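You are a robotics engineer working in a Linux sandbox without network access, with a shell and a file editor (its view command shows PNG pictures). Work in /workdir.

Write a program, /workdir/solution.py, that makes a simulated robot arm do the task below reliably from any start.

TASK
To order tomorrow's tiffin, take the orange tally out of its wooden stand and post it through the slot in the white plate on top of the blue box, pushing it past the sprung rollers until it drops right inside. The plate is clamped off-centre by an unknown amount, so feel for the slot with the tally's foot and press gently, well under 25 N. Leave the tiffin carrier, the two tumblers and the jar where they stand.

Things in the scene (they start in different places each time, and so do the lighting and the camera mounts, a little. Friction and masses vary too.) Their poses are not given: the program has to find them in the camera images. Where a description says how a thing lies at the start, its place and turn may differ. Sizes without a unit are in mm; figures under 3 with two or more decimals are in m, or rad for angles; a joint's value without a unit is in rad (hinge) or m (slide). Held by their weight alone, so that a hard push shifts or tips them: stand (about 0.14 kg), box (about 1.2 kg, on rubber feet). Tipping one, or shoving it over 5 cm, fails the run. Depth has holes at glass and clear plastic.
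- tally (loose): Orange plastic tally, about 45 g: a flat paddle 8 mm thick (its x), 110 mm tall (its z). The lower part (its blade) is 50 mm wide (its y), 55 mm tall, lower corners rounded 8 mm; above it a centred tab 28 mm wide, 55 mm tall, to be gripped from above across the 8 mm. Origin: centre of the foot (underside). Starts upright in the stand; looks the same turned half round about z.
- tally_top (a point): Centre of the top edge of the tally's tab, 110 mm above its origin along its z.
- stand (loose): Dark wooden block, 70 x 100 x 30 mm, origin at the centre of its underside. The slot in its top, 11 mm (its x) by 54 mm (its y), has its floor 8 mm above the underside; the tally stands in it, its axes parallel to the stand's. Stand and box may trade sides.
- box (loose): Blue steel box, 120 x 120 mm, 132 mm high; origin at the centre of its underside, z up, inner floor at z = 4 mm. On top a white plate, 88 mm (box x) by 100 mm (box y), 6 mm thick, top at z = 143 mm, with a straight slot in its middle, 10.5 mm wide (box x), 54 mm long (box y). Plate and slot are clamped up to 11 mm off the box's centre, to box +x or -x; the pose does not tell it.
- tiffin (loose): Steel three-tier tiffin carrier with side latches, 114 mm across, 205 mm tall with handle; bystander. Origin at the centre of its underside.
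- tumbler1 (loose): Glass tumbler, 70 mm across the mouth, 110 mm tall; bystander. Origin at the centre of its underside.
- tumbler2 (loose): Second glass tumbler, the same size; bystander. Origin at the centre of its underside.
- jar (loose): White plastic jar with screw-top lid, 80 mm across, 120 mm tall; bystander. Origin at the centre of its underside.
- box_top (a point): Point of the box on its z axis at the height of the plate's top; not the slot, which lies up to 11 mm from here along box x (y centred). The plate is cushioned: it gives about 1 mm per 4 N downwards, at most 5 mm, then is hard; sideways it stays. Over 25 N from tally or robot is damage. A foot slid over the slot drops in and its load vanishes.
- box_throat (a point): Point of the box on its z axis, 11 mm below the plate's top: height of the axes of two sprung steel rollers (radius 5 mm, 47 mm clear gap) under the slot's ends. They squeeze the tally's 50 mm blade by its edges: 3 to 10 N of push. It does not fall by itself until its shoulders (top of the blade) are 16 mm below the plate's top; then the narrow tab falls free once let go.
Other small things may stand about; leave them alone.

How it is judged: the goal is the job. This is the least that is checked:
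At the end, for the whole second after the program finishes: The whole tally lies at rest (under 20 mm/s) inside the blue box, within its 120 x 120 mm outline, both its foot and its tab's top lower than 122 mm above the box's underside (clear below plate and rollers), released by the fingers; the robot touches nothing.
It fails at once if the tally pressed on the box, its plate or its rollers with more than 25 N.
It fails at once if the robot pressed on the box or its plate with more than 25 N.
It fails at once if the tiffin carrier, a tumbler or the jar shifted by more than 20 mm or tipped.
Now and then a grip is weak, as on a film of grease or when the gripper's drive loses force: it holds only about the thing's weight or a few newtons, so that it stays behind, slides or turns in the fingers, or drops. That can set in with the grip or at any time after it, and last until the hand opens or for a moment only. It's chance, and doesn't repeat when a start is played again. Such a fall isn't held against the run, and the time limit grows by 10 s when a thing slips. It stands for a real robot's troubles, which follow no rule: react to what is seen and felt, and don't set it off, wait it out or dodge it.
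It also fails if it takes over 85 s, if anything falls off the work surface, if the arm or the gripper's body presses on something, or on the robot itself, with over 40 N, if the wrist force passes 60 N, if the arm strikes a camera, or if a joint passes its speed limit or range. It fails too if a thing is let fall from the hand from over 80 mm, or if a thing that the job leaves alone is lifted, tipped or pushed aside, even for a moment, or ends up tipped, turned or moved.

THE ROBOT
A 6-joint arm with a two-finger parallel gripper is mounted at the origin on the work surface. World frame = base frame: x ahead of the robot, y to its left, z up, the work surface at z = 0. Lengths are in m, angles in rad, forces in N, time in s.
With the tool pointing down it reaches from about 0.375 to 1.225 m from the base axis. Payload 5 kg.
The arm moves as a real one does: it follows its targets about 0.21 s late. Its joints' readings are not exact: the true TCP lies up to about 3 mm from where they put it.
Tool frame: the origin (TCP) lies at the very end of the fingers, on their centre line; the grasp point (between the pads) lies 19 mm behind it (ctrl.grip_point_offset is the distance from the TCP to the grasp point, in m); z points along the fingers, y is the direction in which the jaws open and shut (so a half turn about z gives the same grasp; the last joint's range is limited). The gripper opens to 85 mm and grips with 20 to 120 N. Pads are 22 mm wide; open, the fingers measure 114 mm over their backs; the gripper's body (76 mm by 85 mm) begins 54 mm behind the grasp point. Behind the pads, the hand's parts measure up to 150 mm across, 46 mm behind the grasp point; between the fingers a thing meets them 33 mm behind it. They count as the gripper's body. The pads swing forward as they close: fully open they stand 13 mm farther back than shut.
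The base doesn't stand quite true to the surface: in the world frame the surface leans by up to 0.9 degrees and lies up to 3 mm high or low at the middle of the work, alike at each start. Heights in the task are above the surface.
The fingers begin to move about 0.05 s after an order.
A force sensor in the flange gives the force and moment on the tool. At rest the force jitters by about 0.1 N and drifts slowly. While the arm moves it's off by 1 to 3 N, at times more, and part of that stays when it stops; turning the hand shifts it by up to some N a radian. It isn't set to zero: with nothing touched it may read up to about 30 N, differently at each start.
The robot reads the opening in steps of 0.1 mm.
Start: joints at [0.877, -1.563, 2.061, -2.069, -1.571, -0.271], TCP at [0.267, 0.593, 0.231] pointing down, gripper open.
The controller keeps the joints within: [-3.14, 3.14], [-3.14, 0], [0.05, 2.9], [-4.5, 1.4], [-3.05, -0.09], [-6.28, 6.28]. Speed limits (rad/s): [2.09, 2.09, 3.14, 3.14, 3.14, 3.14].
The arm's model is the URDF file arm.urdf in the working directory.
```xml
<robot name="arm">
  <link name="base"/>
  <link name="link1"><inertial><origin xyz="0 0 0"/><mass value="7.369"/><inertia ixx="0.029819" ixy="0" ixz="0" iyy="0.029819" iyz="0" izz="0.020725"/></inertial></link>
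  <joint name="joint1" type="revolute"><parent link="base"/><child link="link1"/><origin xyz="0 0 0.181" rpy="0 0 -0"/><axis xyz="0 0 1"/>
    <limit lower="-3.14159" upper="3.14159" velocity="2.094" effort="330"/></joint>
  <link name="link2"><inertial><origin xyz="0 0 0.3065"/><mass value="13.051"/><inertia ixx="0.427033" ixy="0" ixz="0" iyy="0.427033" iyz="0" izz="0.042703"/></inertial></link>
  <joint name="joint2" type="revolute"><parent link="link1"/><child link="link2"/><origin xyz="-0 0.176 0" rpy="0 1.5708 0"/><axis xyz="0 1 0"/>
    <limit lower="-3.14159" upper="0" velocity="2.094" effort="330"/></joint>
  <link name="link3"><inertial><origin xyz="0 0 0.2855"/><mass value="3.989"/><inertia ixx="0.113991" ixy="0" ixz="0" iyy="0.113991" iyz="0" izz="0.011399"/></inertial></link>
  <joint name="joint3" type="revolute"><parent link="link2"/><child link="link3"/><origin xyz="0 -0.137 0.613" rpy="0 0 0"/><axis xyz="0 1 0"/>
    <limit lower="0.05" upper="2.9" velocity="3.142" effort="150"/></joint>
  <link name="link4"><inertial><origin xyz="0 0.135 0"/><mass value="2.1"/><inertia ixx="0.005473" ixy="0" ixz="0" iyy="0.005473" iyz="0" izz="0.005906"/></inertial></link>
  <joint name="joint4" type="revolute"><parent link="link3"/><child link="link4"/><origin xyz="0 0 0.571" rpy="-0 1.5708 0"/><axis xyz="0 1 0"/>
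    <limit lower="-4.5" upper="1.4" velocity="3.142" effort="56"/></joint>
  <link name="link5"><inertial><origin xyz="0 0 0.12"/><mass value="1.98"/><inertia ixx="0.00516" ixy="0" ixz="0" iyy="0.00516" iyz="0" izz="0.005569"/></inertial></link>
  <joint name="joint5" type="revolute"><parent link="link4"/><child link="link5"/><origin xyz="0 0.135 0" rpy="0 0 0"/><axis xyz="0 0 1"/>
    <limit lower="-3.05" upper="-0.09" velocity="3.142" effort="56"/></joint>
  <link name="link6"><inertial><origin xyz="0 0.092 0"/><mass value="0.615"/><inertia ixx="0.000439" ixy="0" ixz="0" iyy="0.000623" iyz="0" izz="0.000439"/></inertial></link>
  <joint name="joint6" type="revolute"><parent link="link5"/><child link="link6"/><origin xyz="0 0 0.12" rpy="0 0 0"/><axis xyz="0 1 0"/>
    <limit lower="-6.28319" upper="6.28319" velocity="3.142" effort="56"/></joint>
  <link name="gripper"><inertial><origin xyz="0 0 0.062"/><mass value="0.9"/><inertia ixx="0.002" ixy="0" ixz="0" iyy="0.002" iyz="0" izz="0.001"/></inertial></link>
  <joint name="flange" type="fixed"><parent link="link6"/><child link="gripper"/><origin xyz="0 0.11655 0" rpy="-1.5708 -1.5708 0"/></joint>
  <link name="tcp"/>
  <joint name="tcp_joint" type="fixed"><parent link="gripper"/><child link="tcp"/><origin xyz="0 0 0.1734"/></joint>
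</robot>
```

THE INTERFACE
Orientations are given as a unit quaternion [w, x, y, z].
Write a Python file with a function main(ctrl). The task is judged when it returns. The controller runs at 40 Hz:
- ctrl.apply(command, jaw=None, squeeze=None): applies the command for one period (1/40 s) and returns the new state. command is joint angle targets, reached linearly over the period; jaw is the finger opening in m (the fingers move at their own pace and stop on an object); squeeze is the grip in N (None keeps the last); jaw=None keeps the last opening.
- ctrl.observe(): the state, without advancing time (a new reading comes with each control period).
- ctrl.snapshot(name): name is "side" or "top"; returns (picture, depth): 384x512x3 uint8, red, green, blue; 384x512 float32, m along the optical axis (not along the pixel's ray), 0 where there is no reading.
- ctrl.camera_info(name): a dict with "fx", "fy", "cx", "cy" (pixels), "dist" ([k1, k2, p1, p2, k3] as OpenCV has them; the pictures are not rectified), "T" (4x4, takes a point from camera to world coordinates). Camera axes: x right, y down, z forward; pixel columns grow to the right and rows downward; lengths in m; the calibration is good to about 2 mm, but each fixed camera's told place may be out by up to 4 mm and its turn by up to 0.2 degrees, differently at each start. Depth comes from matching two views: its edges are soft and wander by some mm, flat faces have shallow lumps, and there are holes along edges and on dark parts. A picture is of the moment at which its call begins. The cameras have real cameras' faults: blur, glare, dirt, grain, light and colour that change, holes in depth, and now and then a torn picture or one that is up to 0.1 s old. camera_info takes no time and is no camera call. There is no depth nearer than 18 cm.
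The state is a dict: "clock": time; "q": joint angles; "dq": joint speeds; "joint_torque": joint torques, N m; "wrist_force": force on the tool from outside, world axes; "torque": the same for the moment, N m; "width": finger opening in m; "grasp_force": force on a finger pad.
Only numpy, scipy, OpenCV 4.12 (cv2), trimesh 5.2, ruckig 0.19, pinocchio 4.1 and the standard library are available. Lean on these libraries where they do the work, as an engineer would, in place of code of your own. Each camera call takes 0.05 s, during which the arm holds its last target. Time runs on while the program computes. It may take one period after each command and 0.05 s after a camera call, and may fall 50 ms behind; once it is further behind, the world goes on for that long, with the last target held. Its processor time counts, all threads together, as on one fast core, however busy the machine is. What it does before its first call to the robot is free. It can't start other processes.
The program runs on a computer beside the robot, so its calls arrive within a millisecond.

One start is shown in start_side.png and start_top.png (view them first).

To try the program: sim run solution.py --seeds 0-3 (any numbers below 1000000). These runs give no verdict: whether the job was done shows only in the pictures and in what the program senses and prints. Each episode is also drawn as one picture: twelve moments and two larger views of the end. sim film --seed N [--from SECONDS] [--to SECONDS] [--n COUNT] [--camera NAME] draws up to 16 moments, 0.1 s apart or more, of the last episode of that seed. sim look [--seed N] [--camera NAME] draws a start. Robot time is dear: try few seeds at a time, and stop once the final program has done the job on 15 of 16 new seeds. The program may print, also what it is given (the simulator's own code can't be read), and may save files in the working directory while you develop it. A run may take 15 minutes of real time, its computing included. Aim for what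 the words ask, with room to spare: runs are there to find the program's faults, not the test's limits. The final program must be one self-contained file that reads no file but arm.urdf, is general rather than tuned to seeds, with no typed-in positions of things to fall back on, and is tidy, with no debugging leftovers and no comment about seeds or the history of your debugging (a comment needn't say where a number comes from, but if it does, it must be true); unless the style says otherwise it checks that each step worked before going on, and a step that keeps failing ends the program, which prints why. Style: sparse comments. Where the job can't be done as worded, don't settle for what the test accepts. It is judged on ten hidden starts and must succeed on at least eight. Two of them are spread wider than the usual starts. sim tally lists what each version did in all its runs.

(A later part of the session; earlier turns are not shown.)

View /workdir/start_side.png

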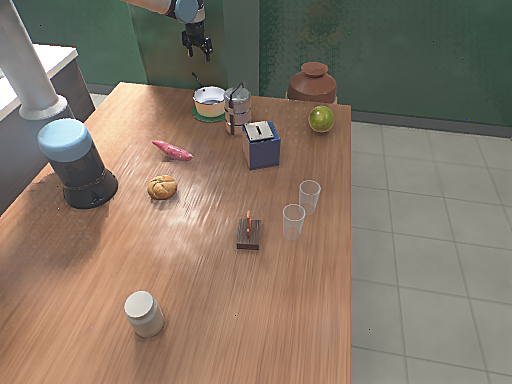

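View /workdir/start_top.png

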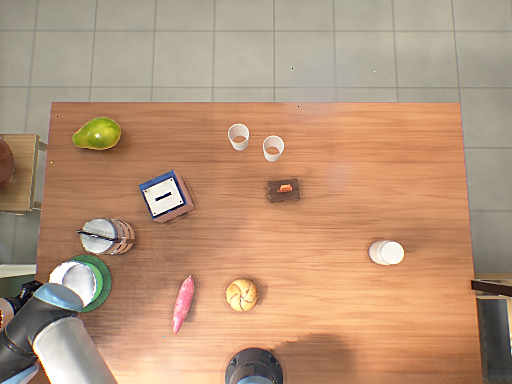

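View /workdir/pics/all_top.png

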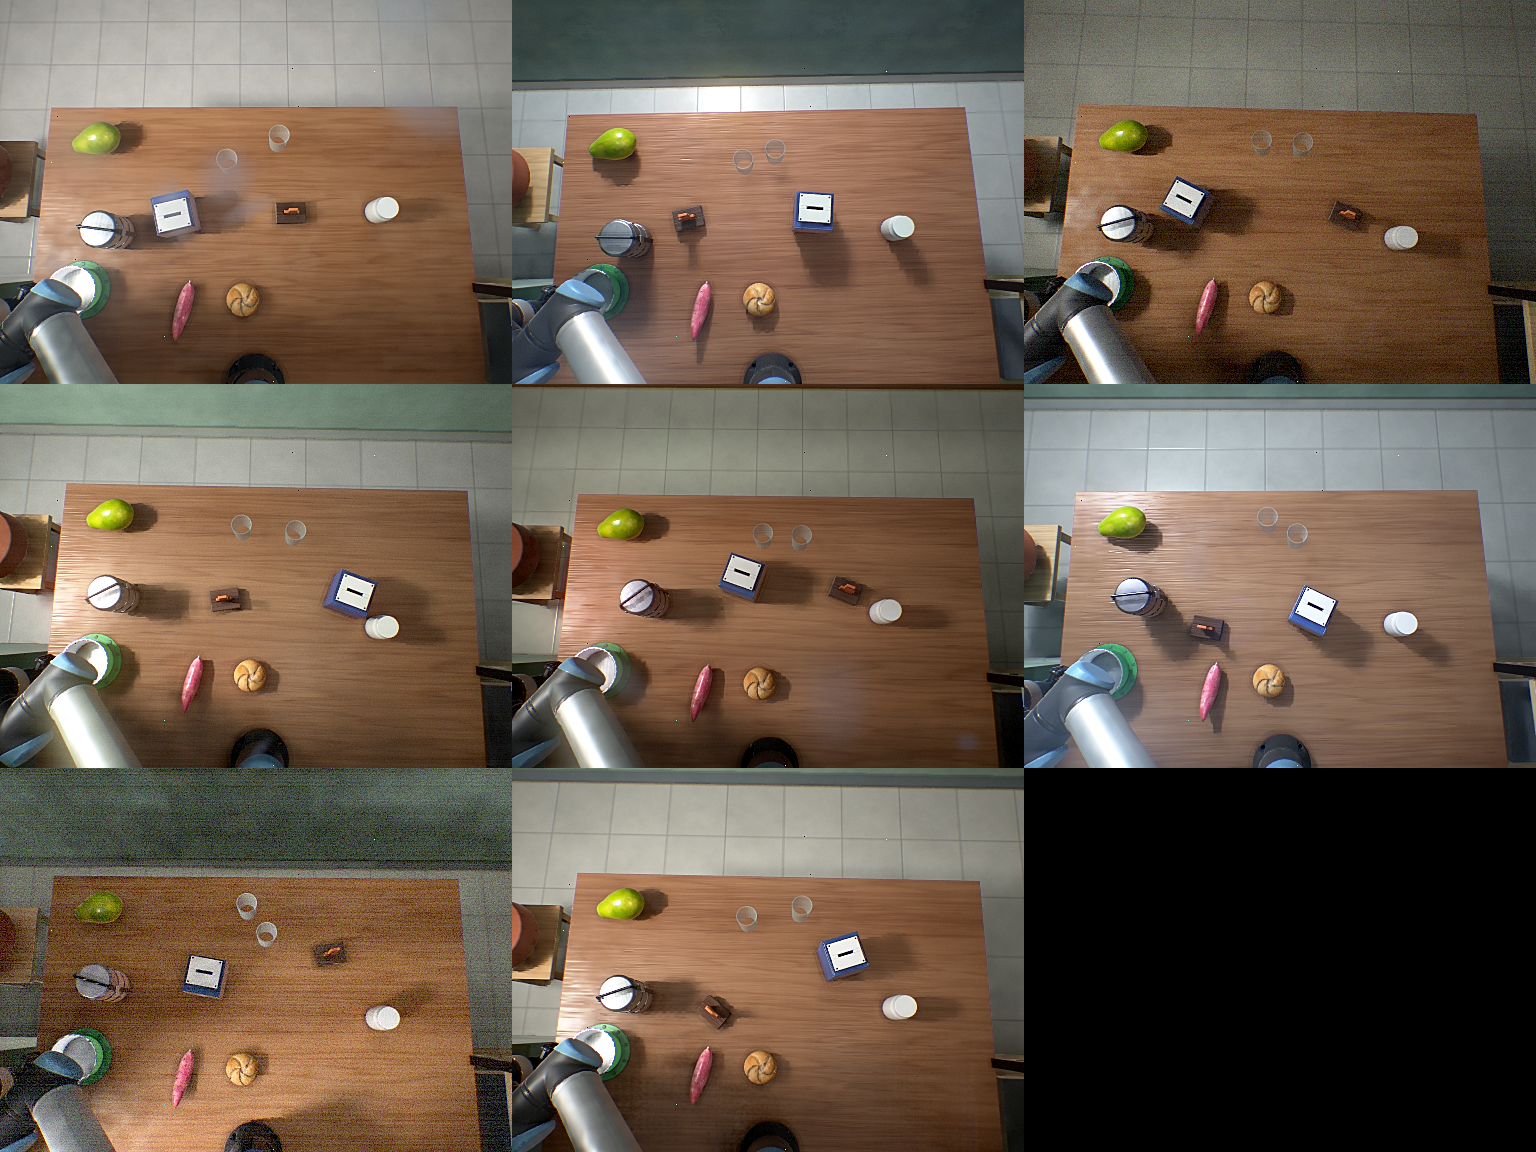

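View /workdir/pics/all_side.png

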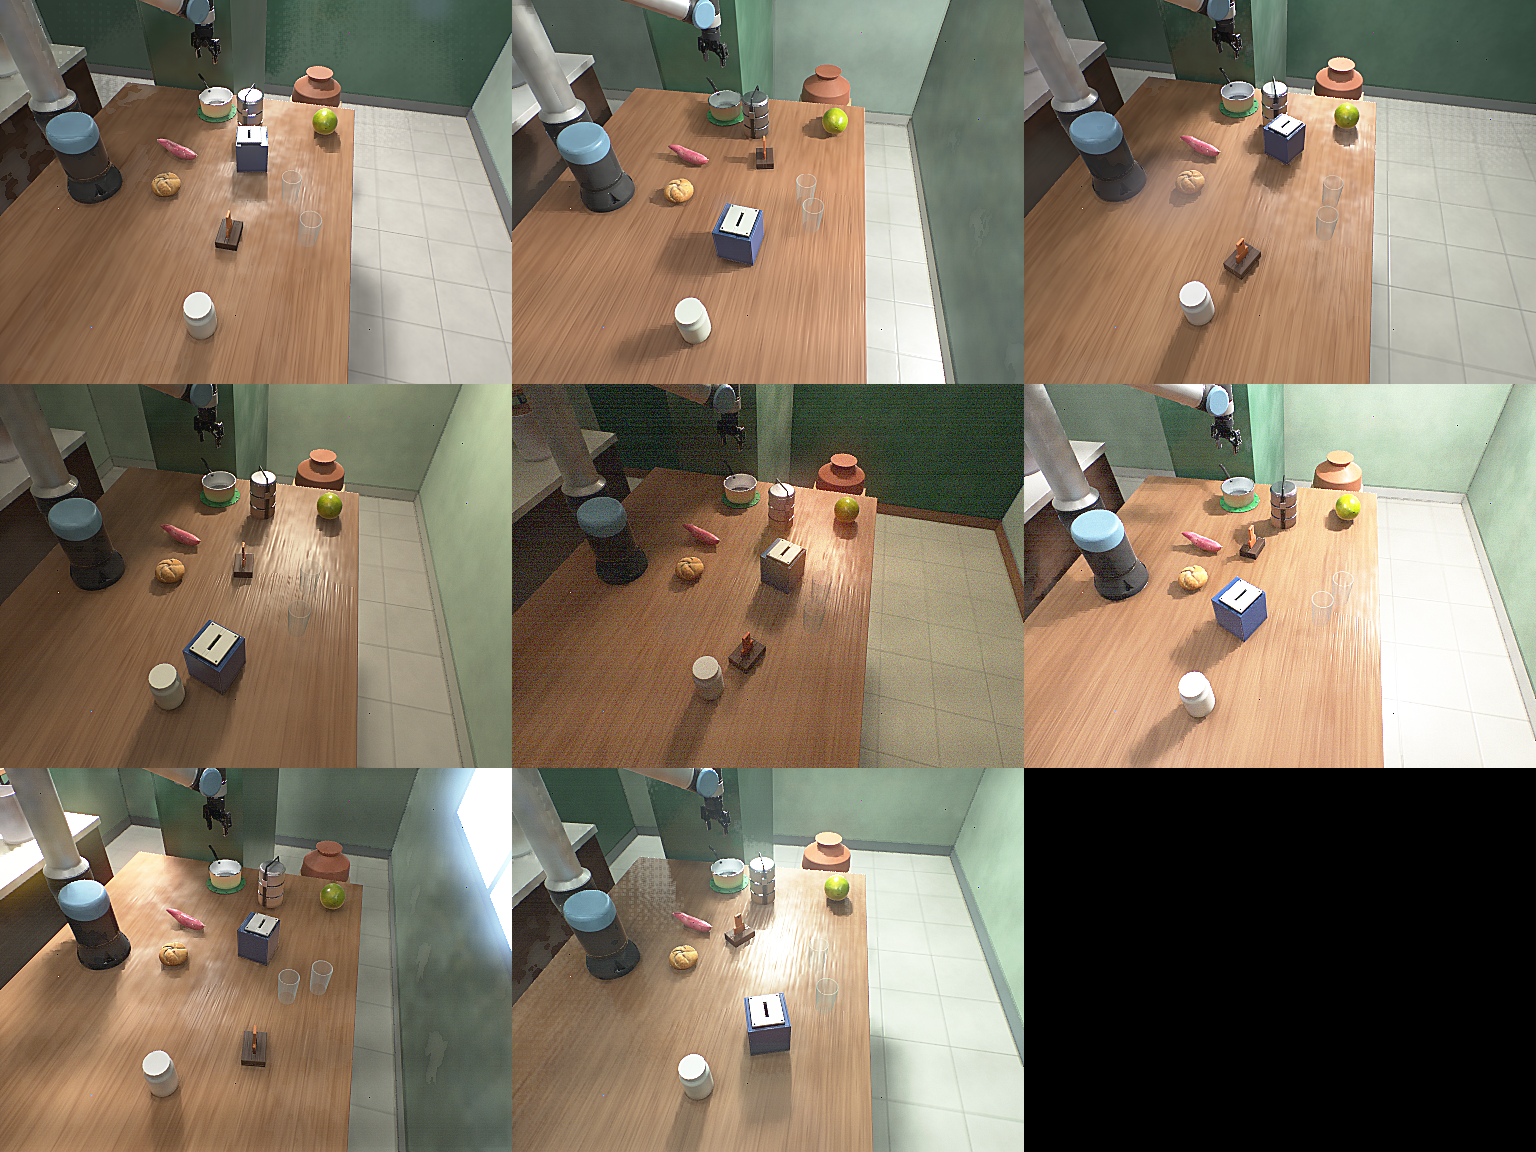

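```bash
cd /workdir; cat > v2.py <<'E'
import pickle,numpy as np,cv2
P={0:((174,214),(291,212)),1:((302,211),(176,220)),2:((162,201),(322,215)),3:((352,208),(226,215)),4:((231,191),(336,205)),5:((290,224),(182,245)),6:((205,207),(329,186)),7:((332,188),(203,243))}
def cloud(dep,ci):
    v,u=np.mgrid[:384,:512]
    p=np.stack([(u-ci['cx'])/ci['fx']*dep,(v-ci['cy'])/ci['fy']*dep,dep],-1)
    return p@ci['T'][:3,:3].T+ci['T'][:3,3]
for k,nm in enumerate(('box','stand')):
  rows=[]
  for i in range(8):
    d=pickle.load(open(f'data/s{i}.pkl','rb'))
    row=[]
    for n in('top','side'):
        im=np.mean([s[0] for s in d[n]],0); D=np.array([s[1] for s in d[n]]); D[D==0]=np.nan; dep=np.nanmedian(D,0)
        ci=d[n+'_info'];C=cloud(dep,ci)
        if n=='top': u,v=P[i][k]; c=np.nanmedian(C[v-5:v+5,u-5:u+5].reshape(-1,3),0);print(i,nm,c)
        else:
            p=ci['T'][:3,:3].T@(c-ci['T'][:3,3]);u=int(p[0]/p[2]*ci['fx']+ci['cx']);v=int(p[1]/p[2]*ci['fy']+ci['cy'])-k*8
        r=30 if k==0 else 24
        sl=np.s_[v-r:v+r,u-r:u+r]
        z=cv2.applyColorMap(np.uint8(np.clip(np.nan_to_num(C[sl][...,2]+.01)/.17*255,0,255)),cv2.COLORMAP_TURBO);z[np.isnan(C[sl][...,2])]=0
        row+=[cv2.resize(x,(240,240),interpolation=cv2.INTER_NEAREST) for x in(np.uint8(im[sl][...,::-1]),z)]
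    rows.append(np.hstack(row))
  cv2.imwrite(f'pics/z_{nm}.png',np.hstack([np.vstack(rows[:4]),np.vstack(rows[4:])]))
E
python3 v2.py 2>/dev/null
```

View /workdir/pics/z_box.png

View /workdir/pics/z_stand.png

```text
0 box [0.54778402 0.2578939  0.12487245]
1 box [ 0.53783014 -0.13905844  0.13324691]
2 box [0.58499868 0.30501203 0.11940301]
3 box [ 0.55181181 -0.29116456  0.11448995]
4 box [0.61539033 0.09963594 0.11745052]
5 box [ 0.49101439 -0.10575947  0.13695376]
6 box [0.56142143 0.1592486  0.1405574 ]
7 box [ 0.62610103 -0.22471939  0.12526269]
0 stand [ 0.55459662 -0.12021339  0.05209937]
1 stand [0.53324211 0.28333784 0.04134708]
2 stand [ 0.55080918 -0.23084878  0.04447497]
3 stand [0.52115529 0.12456234 0.04342133]
4 stand [ 0.58169987 -0.25705495  0.05567066]
5 stand [0.43899406 0.2500267  0.03539698]
6 stand [ 0.65160886 -0.25466101  0.04682455]
7 stand [0.44368321 0.19425143 0.03808238]
```

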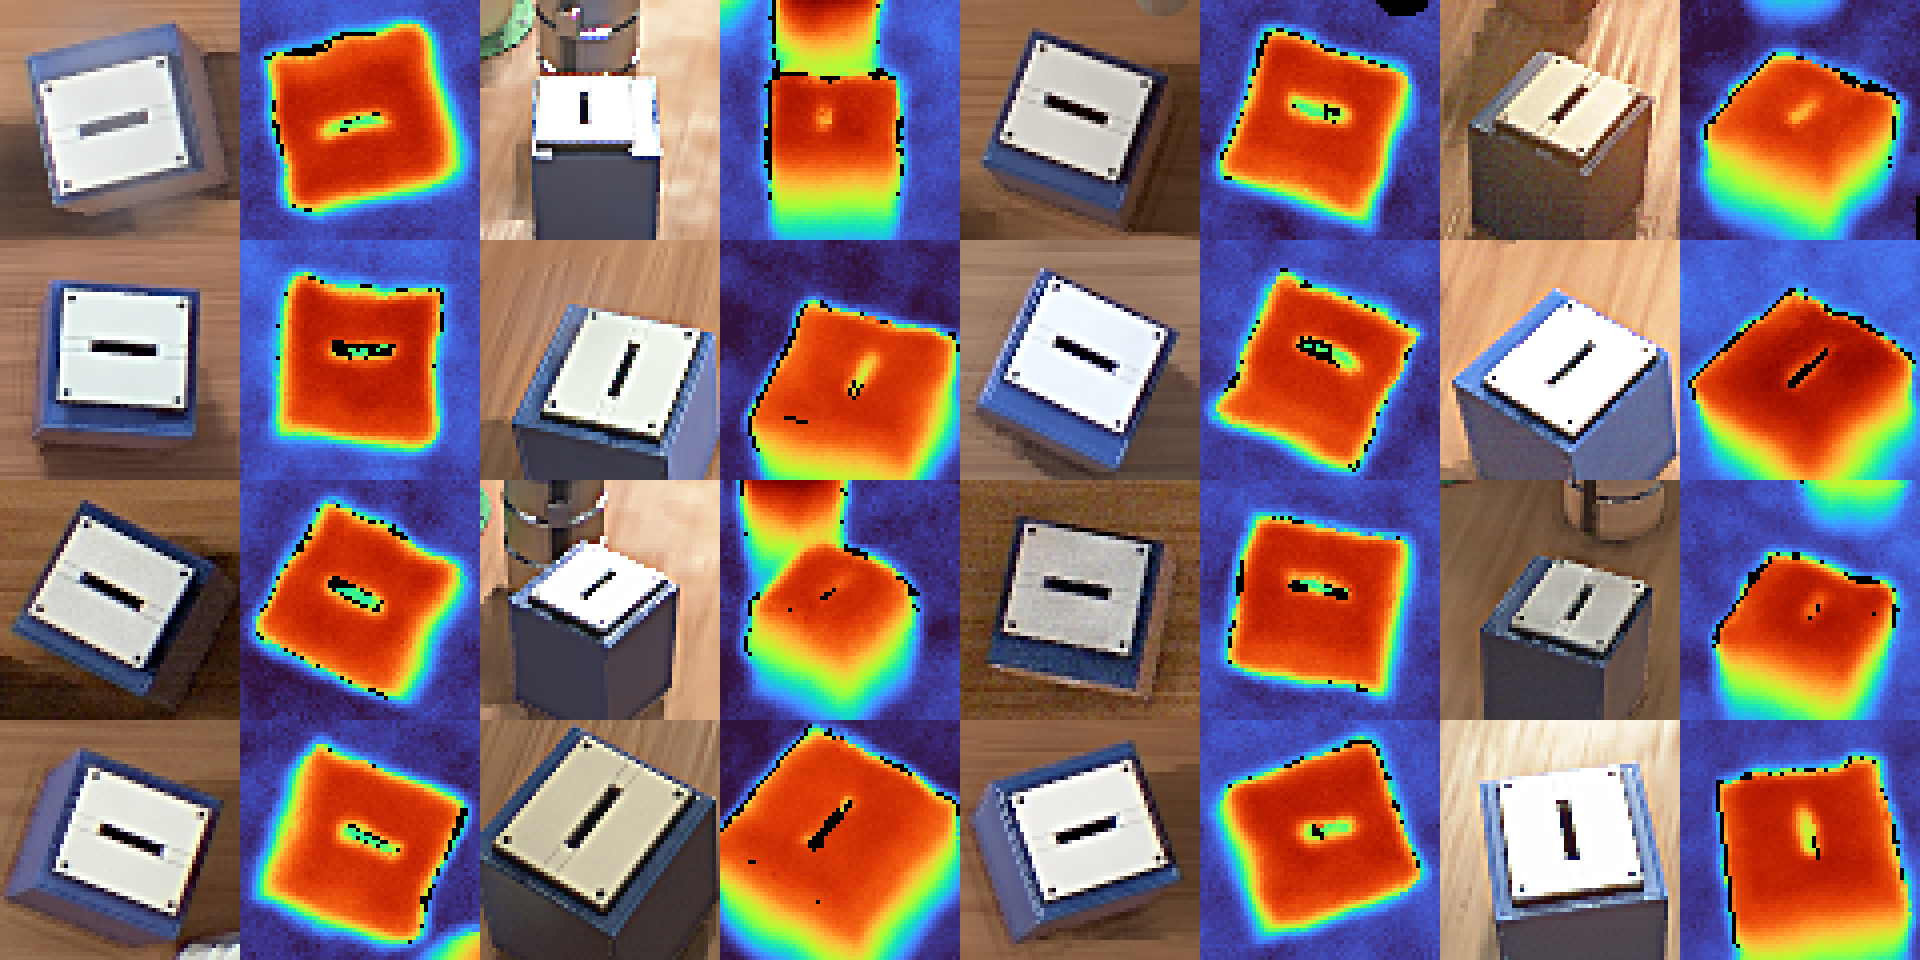

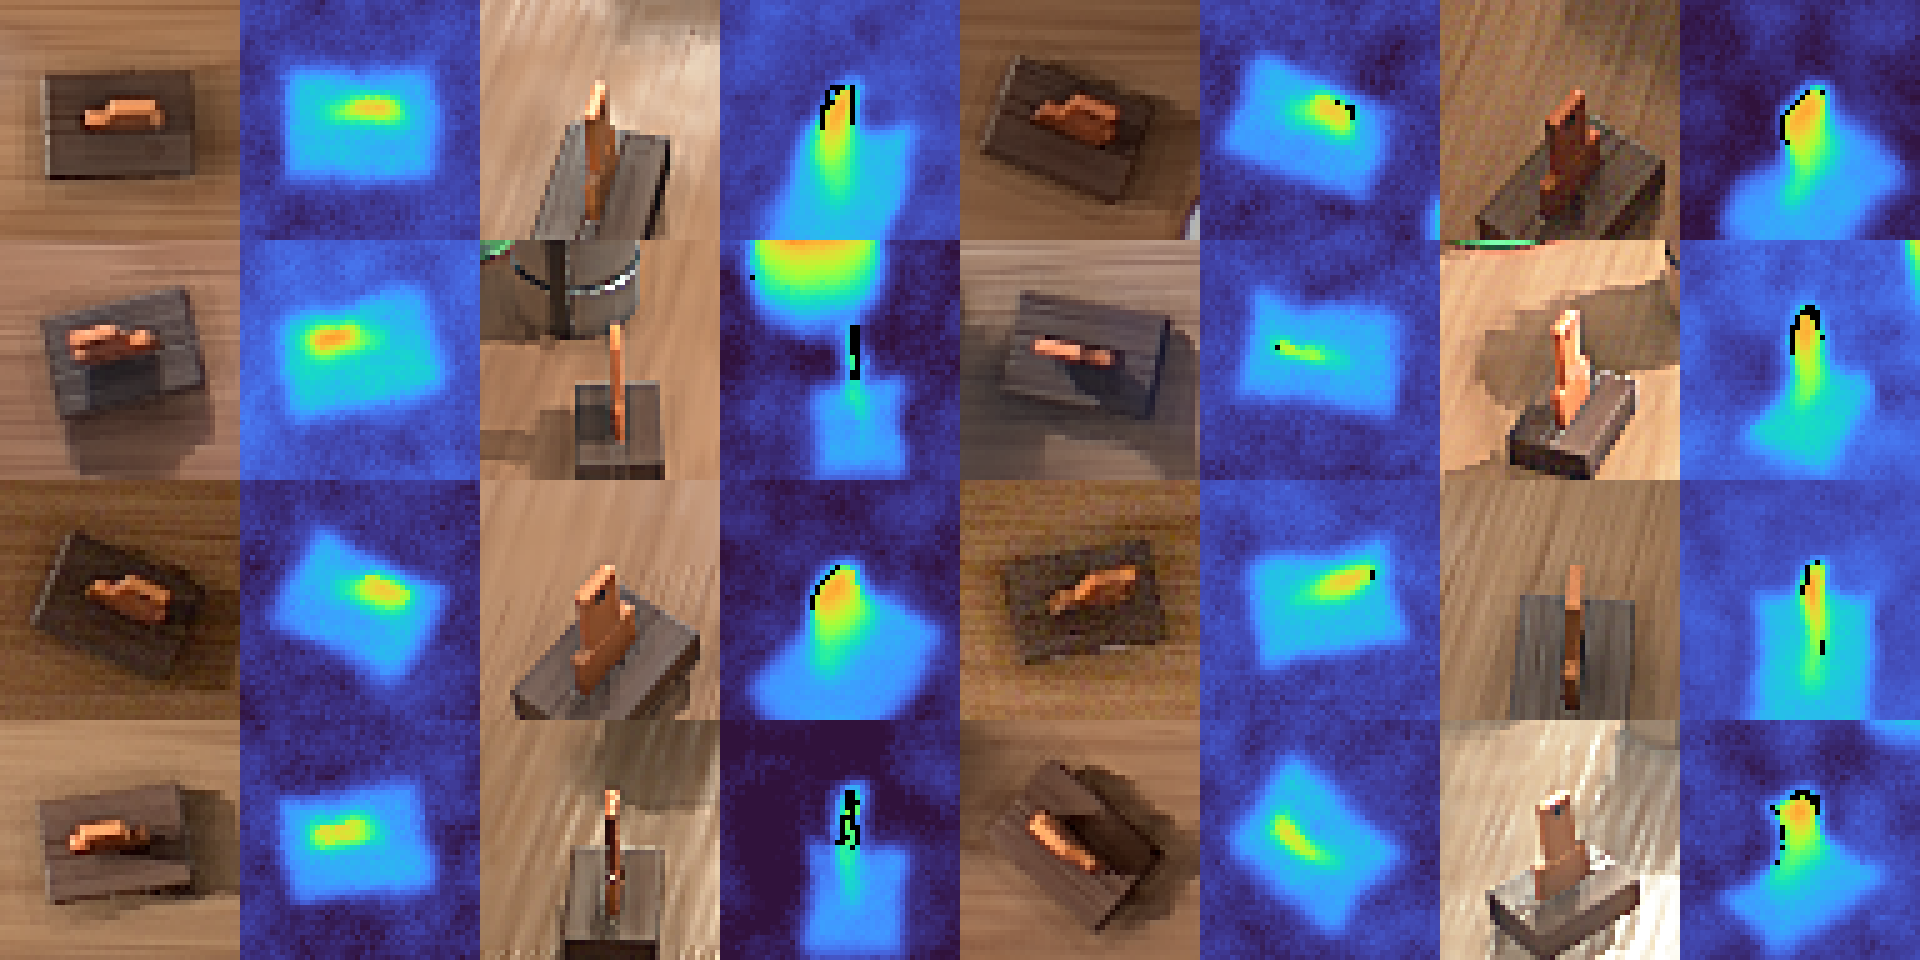

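```bash
cd /workdir; cat > v3.py <<'E'
import pickle,numpy as np,cv2
def cloud(dep,ci):
    v,u=np.mgrid[:384,:512]
    p=np.stack([(u-ci['cx'])/ci['fx']*dep,(v-ci['cy'])/ci['fy']*dep,dep],-1)
    return p@ci['T'][:3,:3].T+ci['T'][:3,3]
ims=[]
for n in('top','side'):
  for i in range(8):
    d=pickle.load(open(f'data/s{i}.pkl','rb'))
    D=np.array([s[1] for s in d[n]]); D[D==0]=np.nan; dep=np.nanmedian(D,0)
    C=cloud(dep,d[n+'_info']);P=C.reshape(-1,3)
    P=P[(abs(P[:,2])<.04)&(abs(P[:,0]-.55)<.3)&(abs(P[:,1])<.5)]
    A=np.c_[P[:,0]-.55,P[:,1],np.ones(len(P))];m=np.ones(len(P),bool)
    for t in(.02,.01,.006,.005):
        c=np.linalg.lstsq(A[m],P[m,2],rcond=None)[0];r=P[:,2]-A@c;m=abs(r)<t
    print(n,i,np.degrees(c[:2]).round(2),(c[2]*1e3).round(1),r[m].std().round(4), [round(s[0].mean(),1) for s in d[n]])
    h=C[...,2]-(C[...,0]-.55)*c[0]-C[...,1]*c[1]-c[2]
    if i<4: ims.append(cv2.applyColorMap(np.uint8(np.clip(np.nan_to_num(h)/.02*127+127,0,255)),cv2.COLORMAP_TURBO))
cv2.imwrite('pics/h.png',np.vstack([np.hstack(ims[:4]),np.hstack(ims[4:])]))
E
python3 v3.py 2>/dev/null
```

View /workdir/pics/h.png

```text
top 0 [0.6  0.16] 1.2 0.0022 [np.float64(119.5), np.float64(122.2), np.float64(120.5), np.float64(122.2), np.float64(120.0), np.float64(119.6)]
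top 1 [0.59 0.27] 6.3 0.0022 [np.float64(107.0), np.float64(107.0), np.float64(108.4), np.float64(107.0), np.float64(107.5), np.float64(107.0)]
top 2 [0.8  0.09] -2.8 0.0022 [np.float64(83.2), np.float64(83.7), np.float64(84.2), np.float64(83.6), np.float64(84.3), np.float64(83.8)]
top 3 [ 0.65 -0.05] -3.2 0.0022 [np.float64(113.3), np.float64(114.0), np.float64(113.3), np.float64(114.1), np.float64(113.3), np.float64(114.2)]
top 4 [0.54 0.08] -2.0 0.0023 [np.float64(91.1), np.float64(89.9), np.float64(93.2), np.float64(90.0), np.float64(92.6), np.float64(90.4)]
top 5 [0.65 0.13] 0.4 0.0022 [np.float64(126.7), np.float64(124.3), np.float64(123.6), np.float64(124.3), np.float64(127.4), np.float64(123.6)]
top 6 [ 0.58 -0.11] 0.6 0.0022 [np.float64(90.0), np.float64(87.8), np.float64(87.7), np.float64(87.9), np.float64(88.7), np.float64(87.5)]
top 7 [0.72 0.05] 1.1 0.0022 [np.float64(109.8), np.float64(108.4), np.float64(105.8), np.float64(108.5), np.float64(108.4), np.float64(108.5)]
side 0 [0.42 0.17] 3.0 0.002 [np.float64(122.3), np.float64(134.6), np.float64(130.1), np.float64(134.1), np.float64(138.8), np.float64(134.1)]
side 1 [0.48 0.1 ] -4.3 0.0021 [np.float64(131.7), np.float64(131.4), np.float64(138.0), np.float64(131.6), np.float64(131.7), np.float64(121.6)]
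side 2 [0.8  0.13] -4.8 0.0021 [np.float64(128.5), np.float64(122.6), np.float64(129.4), np.float64(130.6), np.float64(128.0), np.float64(128.5)]
side 3 [ 0.6  -0.11] -6.8 0.002 [np.float64(104.1), np.float64(108.3), np.float64(108.3), np.float64(108.3), np.float64(108.3), np.float64(108.3)]
side 4 [0.53 0.15] -5.1 0.0021 [np.float64(93.0), np.float64(90.1), np.float64(93.2), np.float64(93.4), np.float64(95.2), np.float64(95.6)]
side 5 [0.61 0.21] 9.5 0.0021 [np.float64(180.4), np.float64(184.0), np.float64(182.8), np.float64(183.0), np.float64(182.9), np.float64(174.5)]
side 6 [0.77 0.  ] 4.0 0.002 [np.float64(117.4), np.float64(117.8), np.float64(117.9), np.float64(118.4), np.float64(119.2), np.float64(108.7)]
side 7 [0.69 0.1 ] 1.1 0.002 [np.float64(152.5), np.float64(160.0), np.float64(150.5), np.float64(171.2), np.float64(154.2), np.float64(160.4)]
```

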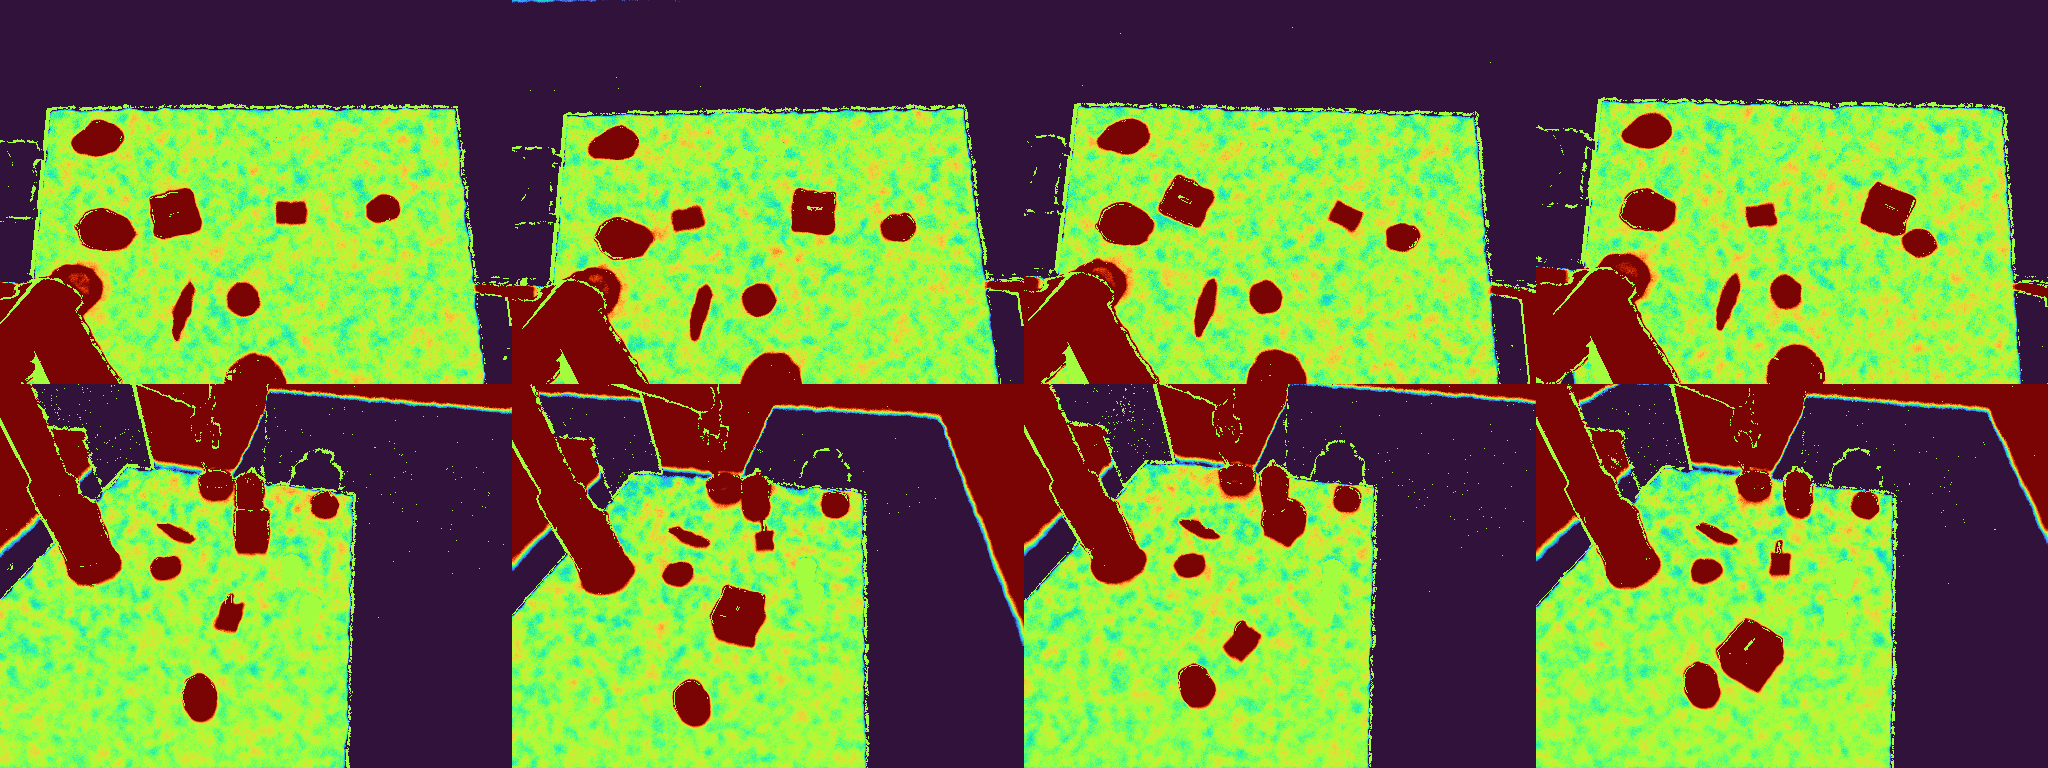

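```bash
cd /workdir; cat > percep.py <<'E'
import cv2
import numpy as np
from scipy.ndimage import map_coordinates
from scipy.optimize import minimize
from scipy.spatial.transform import Rotation

cv2.setNumThreads(1)
MM = 1e-3
PLATE_TOP = 143 * MM
STAND_TOP = 30 * MM
STAND_FLOOR = 8 * MM
TALLY_HEIGHT = 110 * MM
CAMERAS = ("top", "side")


class Failure(Exception):
    pass


def pose(position=(0, 0, 0), rotvec=(0, 0, 0)):
    T = np.eye(4)
    T[:3, :3] = cv2.Rodrigues(np.array(rotvec, float))[0]
    T[:3, 3] = position
    return T


def transform(T, points):
    return points @ T[:3, :3].T + T[:3, 3]


class View:
    """Median of several pictures from one camera."""

    def __init__(self, info, frames):
        self.T = np.array(info["T"])
        self.T_inv = np.linalg.inv(self.T)
        self.K = np.array([[info["fx"], 0, info["cx"]], [0, info["fy"], info["cy"]], [0, 0, 1]])
        self.eye = self.T[:3, 3]
        dist = np.array(info["dist"], float)
        colours = np.sort([f[0] for f in frames], axis=0)
        colour = colours[1:-1].mean(axis=0, dtype=np.float32)
        depths = np.sort([f[1] for f in frames], axis=0)
        holes = (depths == 0).sum(axis=0)
        middle = np.minimum((holes + len(frames)) // 2, len(frames) - 1)
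        depth = np.take_along_axis(depths, middle[None], axis=0)[0]
        size = depth.shape[::-1]
        maps = cv2.initUndistortRectifyMap(self.K, dist, None, self.K, size, cv2.CV_32FC1)
        self.colour = cv2.remap(colour, *maps, cv2.INTER_LINEAR)
        depth = cv2.remap(depth, *maps, cv2.INTER_NEAREST)
        depth[depth == 0] = np.nan
        v, u = np.indices(depth.shape)
        rays = np.dstack([u, v, np.ones_like(u)]) @ np.linalg.inv(self.K).T
        self.depth = depth
        self.points = transform(self.T, rays * depth[..., None])
        smooth = cv2.GaussianBlur(np.sqrt(self.colour), (0, 0), 0.6)
        self.gradient = np.dstack([cv2.Scharr(smooth, cv2.CV_32F, *d) / 32 for d in ((1, 0), (0, 1))])

    def project(self, points):
        p = transform(self.T_inv, points) @ self.K.T
        return p[..., :2] / p[..., 2:]

    def sample(self, image, points):
        uv = self.project(points).astype(np.float32)
        uv = uv[None] if uv.ndim == 2 else uv
        out = cv2.remap(image, uv, None, cv2.INTER_LINEAR)
        return out[0] if points.ndim == 2 else out

    def fit_table(self):
        """Coefficients of z = a x + b y + c."""
        p = self.points[::3, ::3].reshape(-1, 3)
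        p = p[(np.abs(p[:, 2]) < 0.04) & (np.hypot(p[:, 0], p[:, 1]) < 0.9) & (p[:, 0] > 0.25)]
        A = np.c_[p[:, :2], np.ones(len(p))]
        keep = np.ones(len(p), bool)
        for tolerance in (0.02, 0.01, 0.006, 0.005):
            plane = np.linalg.lstsq(A[keep], p[keep, 2], rcond=None)[0]
            keep = np.abs(p[:, 2] - A @ plane) < tolerance
        return plane, p[keep].mean(axis=0)

    def heights(self):
        a, b, c = self.fit_table()[0]
        return (self.points @ [-a, -b, 1] - c).astype(np.float32)


class Table:
    def __init__(self, views):
        planes, middles = zip(*(v.fit_table() for v in views))
        self.slope = np.mean(planes, axis=0)[:2]
        self.middle = np.mean(middles, axis=0)[:2]
        measured = self.slope @ self.middle + np.mean(planes, axis=0)[2]
        # Depth has a bias as large as the surface's true offset, so it is only partly trusted.
        self.level = np.clip(0.3 * measured, -2 * MM, 2 * MM)
        self.lean = pose(rotvec=(self.slope[1], -self.slope[0], 0))

    def z(self, xy):
        return (xy - self.middle) @ self.slope + self.level

    def frame(self, x, y, yaw, height=0.0):
        return pose((x, y, self.z(np.array([x, y])))) @ self.lean @ pose((0, 0, height), (0, 0, yaw))


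class Shape:
    """Short straight edges, each with the normals of the two faces that meet in it."""
    SAMPLES = 5

    def __init__(self, edges):
        pieces = []
        for a, b, n1, n2 in edges:
            a, b = np.array(a) * MM, np.array(b) * MM
            cuts = np.linspace(a, b, int(np.ceil(np.linalg.norm(b - a) / (28.5 * MM))) + 1)
            pieces += [(p, q, n1, n2) for p, q in zip(cuts, cuts[1:])]
        self.a, self.b, self.n1, self.n2 = (np.array(c, float) for c in zip(*pieces))
        t = (np.arange(self.SAMPLES) + 0.5) / self.SAMPLES
        self.samples = self.a[:, None] + t[:, None] * (self.b - self.a)[:, None]

    def score(self, view, T):
        """Colour contrast across the edges that face the camera, summed over their length."""
        to_eye = (view.eye - T[:3, 3]) @ T[:3, :3] - self.a
        facing = [(to_eye * n).sum(axis=1) > 0 for n in (self.n1, self.n2)]
        uv = view.project(transform(T, self.samples)).astype(np.float32)
        along = uv[:, -1] - uv[:, 0]
        g = cv2.remap(view.gradient, uv, None, cv2.INTER_CUBIC).mean(axis=1)
        across = g[:, :3] * along[:, 1:] - g[:, 3:] * along[:, :1]
        return np.linalg.norm(across, axis=1) @ (facing[0] | facing[1])


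def prism_edges(outline, axis, low, high):
    """Edges of an anticlockwise outline drawn out along an axis."""
    def lift(p, w):
        return np.roll([w, p[0], p[1]], axis)

    outline = np.array(outline, float)
    sides = np.roll(outline, -1, axis=0) - outline
    normals = [lift((s[1], -s[0]), 0) for s in sides]
    edges = []
    for i, (p, s) in enumerate(zip(outline, sides)):
        edges.append((lift(p, low), lift(p + s, low), normals[i], lift((0, 0), -1)))
        edges.append((lift(p, high), lift(p + s, high), normals[i], lift((0, 0), 1)))
        edges.append((lift(p, low), lift(p, high), normals[i], normals[i - 1]))
    return edges


def rectangle(x, y):
    return [(-x / 2, -y / 2), (x / 2, -y / 2), (x / 2, y / 2), (-x / 2, y / 2)]


def flat_edges(outline):
    up = (0, 0, 1)
    return [((*p, 0), (*q, 0), up, up) for p, q in zip(outline, outline[1:] + outline[:1])]


def tally_outline(foot):
    right = foot + [(25, 55), (14, 55), (14, 110)]
    return right + [(-y, z) for y, z in right[::-1]]


PLATE = Shape(flat_edges(rectangle(88, 100)) + 2 * flat_edges(rectangle(10.5, 54)))
TALLY = Shape(prism_edges(tally_outline([(20, 0), (25, 5)]), 0, -4, 4))
STAND = Shape(prism_edges(rectangle(70, 100), 2, 0, 30)
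              + prism_edges([(y, z + 8) for y, z in tally_outline([(25, 22)])], 0, -4, 4)[:-3])


def maximise(score, start, steps):
    simplex = np.vstack([np.zeros(len(steps)), np.eye(len(steps))])
    result = minimize(lambda s: -score(start + s * steps), simplex[0], method="Nelder-Mead",
                      options={"initial_simplex": simplex, "xatol": 0.05, "fatol": np.inf})
    return start + result.x * steps, -result.fun


def best_fit(score, starts, steps, keep=4):
    starts = sorted(map(np.array, starts), key=score, reverse=True)[:keep]
    return max((maximise(score, s, np.array(steps)) for s in starts), key=lambda r: r[1])


def grid(centre, *offsets):
    return centre + np.stack(np.meshgrid(*offsets), axis=-1).reshape(-1, len(offsets))


def plan_grid(table, height, cell):
    xy = np.stack(np.meshgrid(np.arange(0.2, 1.1, cell), np.arange(-0.7, 0.7, cell), indexing="ij"), -1)
    return np.dstack([xy, table.z(xy) + height])


def match_rectangles(evidence, points, cell, layers):
    """Best place and turn of nested weighted rectangles in a plan-view map."""
    r = np.arange(-25, 26) * cell
    x, y = np.meshgrid(r, r, indexing="ij")
    best = (-np.inf,)
    for yaw in np.radians(np.arange(-90, 90, 6)):
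        u, v = x * np.cos(yaw) + y * np.sin(yaw), y * np.cos(yaw) - x * np.sin(yaw)
        kernel = np.zeros(x.shape, np.float32)
        for size_x, size_y, weight in layers:
            kernel[(np.abs(u) < size_x * MM / 2) & (np.abs(v) < size_y * MM / 2)] = weight
        response = cv2.filter2D(evidence, -1, kernel / kernel[kernel > 0].sum(), borderType=cv2.BORDER_CONSTANT)
        i = np.unravel_index(response.argmax(), response.shape)
        best = max(best, (response[i], *points[i][:2], yaw))
    return best[0], np.array(best[1:])


def fit_on_table(shape, views, table, guess, height):
    """Pose from each camera; the side camera counts only across its line of sight."""
    def scorer(view):
        return lambda p: shape.score(view, table.frame(*p, height))

    top, side = views
    steps = (2 * MM, 2 * MM, 0.03)
    near = np.arange(-6, 7, 3) * MM
    first, _ = best_fit(scorer(top), grid(guess, near, near, np.radians([-8, -4, 0, 4, 8])), steps)
    wide = np.arange(-12, 13, 3) * MM
    second, _ = best_fit(scorer(side), grid(first, wide, wide, [0]), steps)
    print('   ', first.round(4), ((second - first) * [1e3, 1e3, 57.3]).round(1))
    sight = first[:2] - side.eye[:2]
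    across = np.array([-sight[1], sight[0]]) / np.linalg.norm(sight)
    change = second - first
    if np.linalg.norm(change[:2]) < 16 * MM and abs(change[2]) < np.radians(3):
        first += np.r_[0.5 * across * (across @ change[:2]), 0.3 * change[2]]
    return table.frame(*first, height)


def find_plate(views, table):
    top, cell = views[0], 4 * MM
    points = plan_grid(table, PLATE_TOP, cell)
    level = top.sample(np.float32(~(np.abs(top.heights() - PLATE_TOP) > 0.018)), points)
    seen = top.sample(np.float32(np.abs(top.heights() - PLATE_TOP) < 0.018), points)
    near = cv2.dilate(cv2.erode(seen, np.ones((5, 5))), np.ones((9, 9)))
    light = top.sample(top.colour.min(axis=2), points) * near
    light = np.clip(light / np.percentile(light[near > 0.5], 85), 0, 1) if (near > 0.5).any() else light
    quality, guess = match_rectangles(light, points, cell, [(112, 124, -1), (88, 100, 1), (12, 54, -6)])
    print('plate', quality)
    if quality < 0.3:
        raise Failure("the white plate is not in view")
    return fit_on_table(PLATE, views, table, guess, PLATE_TOP)


def find_stand(views, table):
    top, cell = views[0], 4 * MM
    heights = top.heights()
    grey = top.colour.mean(axis=2)
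    dark = np.clip(3 * (1 - grey / cv2.medianBlur(np.uint8(grey), 81).clip(1)), 0, 1)
    level = np.where(np.isnan(heights), 0.5, np.abs(heights - STAND_TOP) < 0.012)
    points = plan_grid(table, STAND_TOP, cell)
    evidence = top.sample(np.float32(level * (0.5 + 0.5 * dark)), points)
    quality, guess = match_rectangles(evidence, points, cell, [(102, 132, -0.7), (70, 100, 1), (24, 60, 0)])
    print('stand', quality)
    if quality < 0.25:
        raise Failure("the stand is not in view")
    return fit_on_table(STAND, views, table, guess, 0.0)
E
cat > t1.py <<'E'
import pickle,time,sys,glob
from percep import *
def draw(v,shape,T,r=30,k=8):
    c=v.project(transform(T,shape.a).mean(0)).astype(int)
    im=cv2.resize(np.uint8(v.colour[c[1]-r:c[1]+r,c[0]-r:c[0]+r,::-1]),None,fx=k,fy=k,interpolation=cv2.INTER_CUBIC)
    to_eye = (v.eye - T[:3, 3]) @ T[:3, :3] - shape.a
    f=((to_eye*shape.n1).sum(1)>0)|((to_eye*shape.n2).sum(1)>0)
    for a,b in zip(v.project(transform(T,shape.a[f])),v.project(transform(T,shape.b[f]))):
        cv2.line(im,*[tuple(((p-c+r+.5)*k).astype(int).tolist()) for p in(a,b)],(0,255,0),1)
    return cv2.resize(im,(240,240),interpolation=cv2.INTER_AREA)
if __name__=='__main__':
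  rows=[]
  for i in range(8):
    d=pickle.load(open(f'data/s{i}.pkl','rb'));t=time.process_time()
    views=[View(d[n+'_info'],d[n]) for n in CAMERAS];t1=time.process_time()
    tb=Table(views);P=find_plate(views,tb);S=find_stand(views,tb)
    print(i,t1-t,time.process_time()-t)
    rows.append(np.hstack([draw(v,PLATE,P) for v in views]+[draw(v,STAND,S) for v in views]))
  cv2.imwrite('pics/fit.png',np.hstack([np.vstack(rows[:4]),np.vstack(rows[4:])]))
E
python3 t1.py
```

View /workdir/pics/fit.png

```text
plate 0.43595544
Traceback (most recent call last):
  File "/workdir/t1.py", line 16, in <module>
    tb=Table(views);P=find_plate(views,tb);S=find_stand(views,tb)
                      ~~~~~~~~~~^^^^^^^^^^
  File "/workdir/percep.py", line 231, in find_plate
    return fit_on_table(PLATE, views, table, guess, PLATE_TOP)
  File "/workdir/percep.py", line 207, in fit_on_table
    first, _ = best_fit(scorer(top), grid(guess, near, near, np.radians([-8, -4, 0, 4, 8])), steps)
               ~~~~~~~~^^^^^^^^^^^^^^^^^^^^^^^^^^^^^^^^^^^^^^^^^^^^^^^^^^^^^^^^^^^^^^^^^^^^^^^^^^^^
  File "/workdir/percep.py", line 170, in best_fit
    starts = sorted(map(np.array, starts), key=score, reverse=True)[:keep]
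             ~~~~~~^^^^^^^^^^^^^^^^^^^^^^^^^^^^^^^^^^^^^^^^^^^^^^^^
  File "/workdir/percep.py", line 202, in <lambda>
    return lambda p: shape.score(view, table.frame(*p, height))
                     ~~~~~~~~~~~^^^^^^^^^^^^^^^^^^^^^^^^^^^^^^^
  File "/workdir/percep.py", line 121, in score
    g = cv2.remap(view.gradient, uv, None, cv2.INTER_CUBIC).mean(axis=1)
        ~~~~~~~~~^^^^^^^^^^^^^^^^^^^^^^^^^^^^^^^^^^^^^^^^^^
cv2.error: OpenCV(4.12.0) /io/opencv/modules/imgproc/src/imgwarp.cpp:1799: error: (-215:Assertion failed) _src.channels() <= 4 in function 'remap'
```

```text
The path /workdir/pics/fit.png does not exist. Please provide a valid path.
```

```bash
cd /workdir; python3 - <<'E'
s=open('percep.py').read()
s=s.replace("self.gradient = np.dstack([cv2.Scharr(smooth, cv2.CV_32F, *d) / 32 for d in ((1, 0), (0, 1))])","self.gradient = [cv2.Scharr(smooth, cv2.CV_32F, *d) / 32 for d in ((1, 0), (0, 1))]")
s=s.replace("""        g = cv2.remap(view.gradient, uv, None, cv2.INTER_CUBIC).mean(axis=1)
        across = g[:, :3] * along[:, 1:] - g[:, 3:] * along[:, :1]""","""        du, dv = (cv2.remap(g, uv, None, cv2.INTER_CUBIC).mean(axis=1) for g in view.gradient)
        across = du * along[:, 1:] - dv * along[:, :1]""")
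s=s.replace("    level = top.sample(np.float32(~(np.abs(top.heights() - PLATE_TOP) > 0.018)), points)\n","")
open('percep.py','w').write(s)
E
OMP_NUM_THREADS=1 python3 t1.py
```

View /workdir/pics/fit.png

```text
plate 0.43595544
    [0.5373 0.2565 0.2304] [-4.9 -2.5 -0.9]
stand 0.8222874
    [ 0.5556 -0.1245  0.0303] [-3.9  1.4 -1.2]
0 0.202041723 0.8724518669999999
plate 0.67989886
    [ 0.5517 -0.1389 -0.0939] [ 4.8 -9.4  0.1]
stand 0.74555564
    [0.5422 0.2884 0.2005] [  4.  -11.9   2.7]
1 0.17536728299999993 0.831618795
plate 0.67653257
    [ 0.5838  0.3044 -0.4432] [-2.6  0.4 -0.4]
stand 0.7823874
    [ 0.5519 -0.239  -0.3948] [-1.4  5.5  0. ]
2 0.14926054900000008 0.7478577880000001
plate 0.6541651
    [ 0.5466 -0.2927 -0.3366] [ 0.3  2.8 -0.2]
stand 0.7555369
    [0.524  0.1323 0.2012] [ 0.   0.5 -1.1]
3 0.15863397700000004 0.8288322379999999
plate 0.6576387
    [ 0.6212  0.0982 -0.3305] [-0.6  1.9  0.6]
stand 0.75781906
    [ 0.5833 -0.2596 -0.3776] [1.6 3.4 0.2]
4 0.16025992599999972 0.8436338439999997
plate 0.6620788
    [ 0.5006 -0.1087 -0.4578] [ 1.  -2.8 -0.1]
stand 0.74347514
    [ 0.4444  0.2503 -0.2307] [-0.2 -0.4  2. ]
5 0.14365381800000065 0.8150285400000001
plate 0.6670887
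    [ 0.5737  0.1577 -0.1685] [ 4.1  1.6 -0. ]
stand 0.7853795
    [ 0.6568 -0.2646  0.1983] [ 2.8  4.6 -2.5]
6 0.16002137999999988 0.8427243339999997
plate 0.63921416
    [ 0.6322 -0.2264  0.3233] [-0.7  0.9  0.2]
stand 0.77782387
    [ 0.442   0.2019 -0.6312] [-1.5  2.4 -3.1]
7 0.14657266599999996 0.8437992149999998
```

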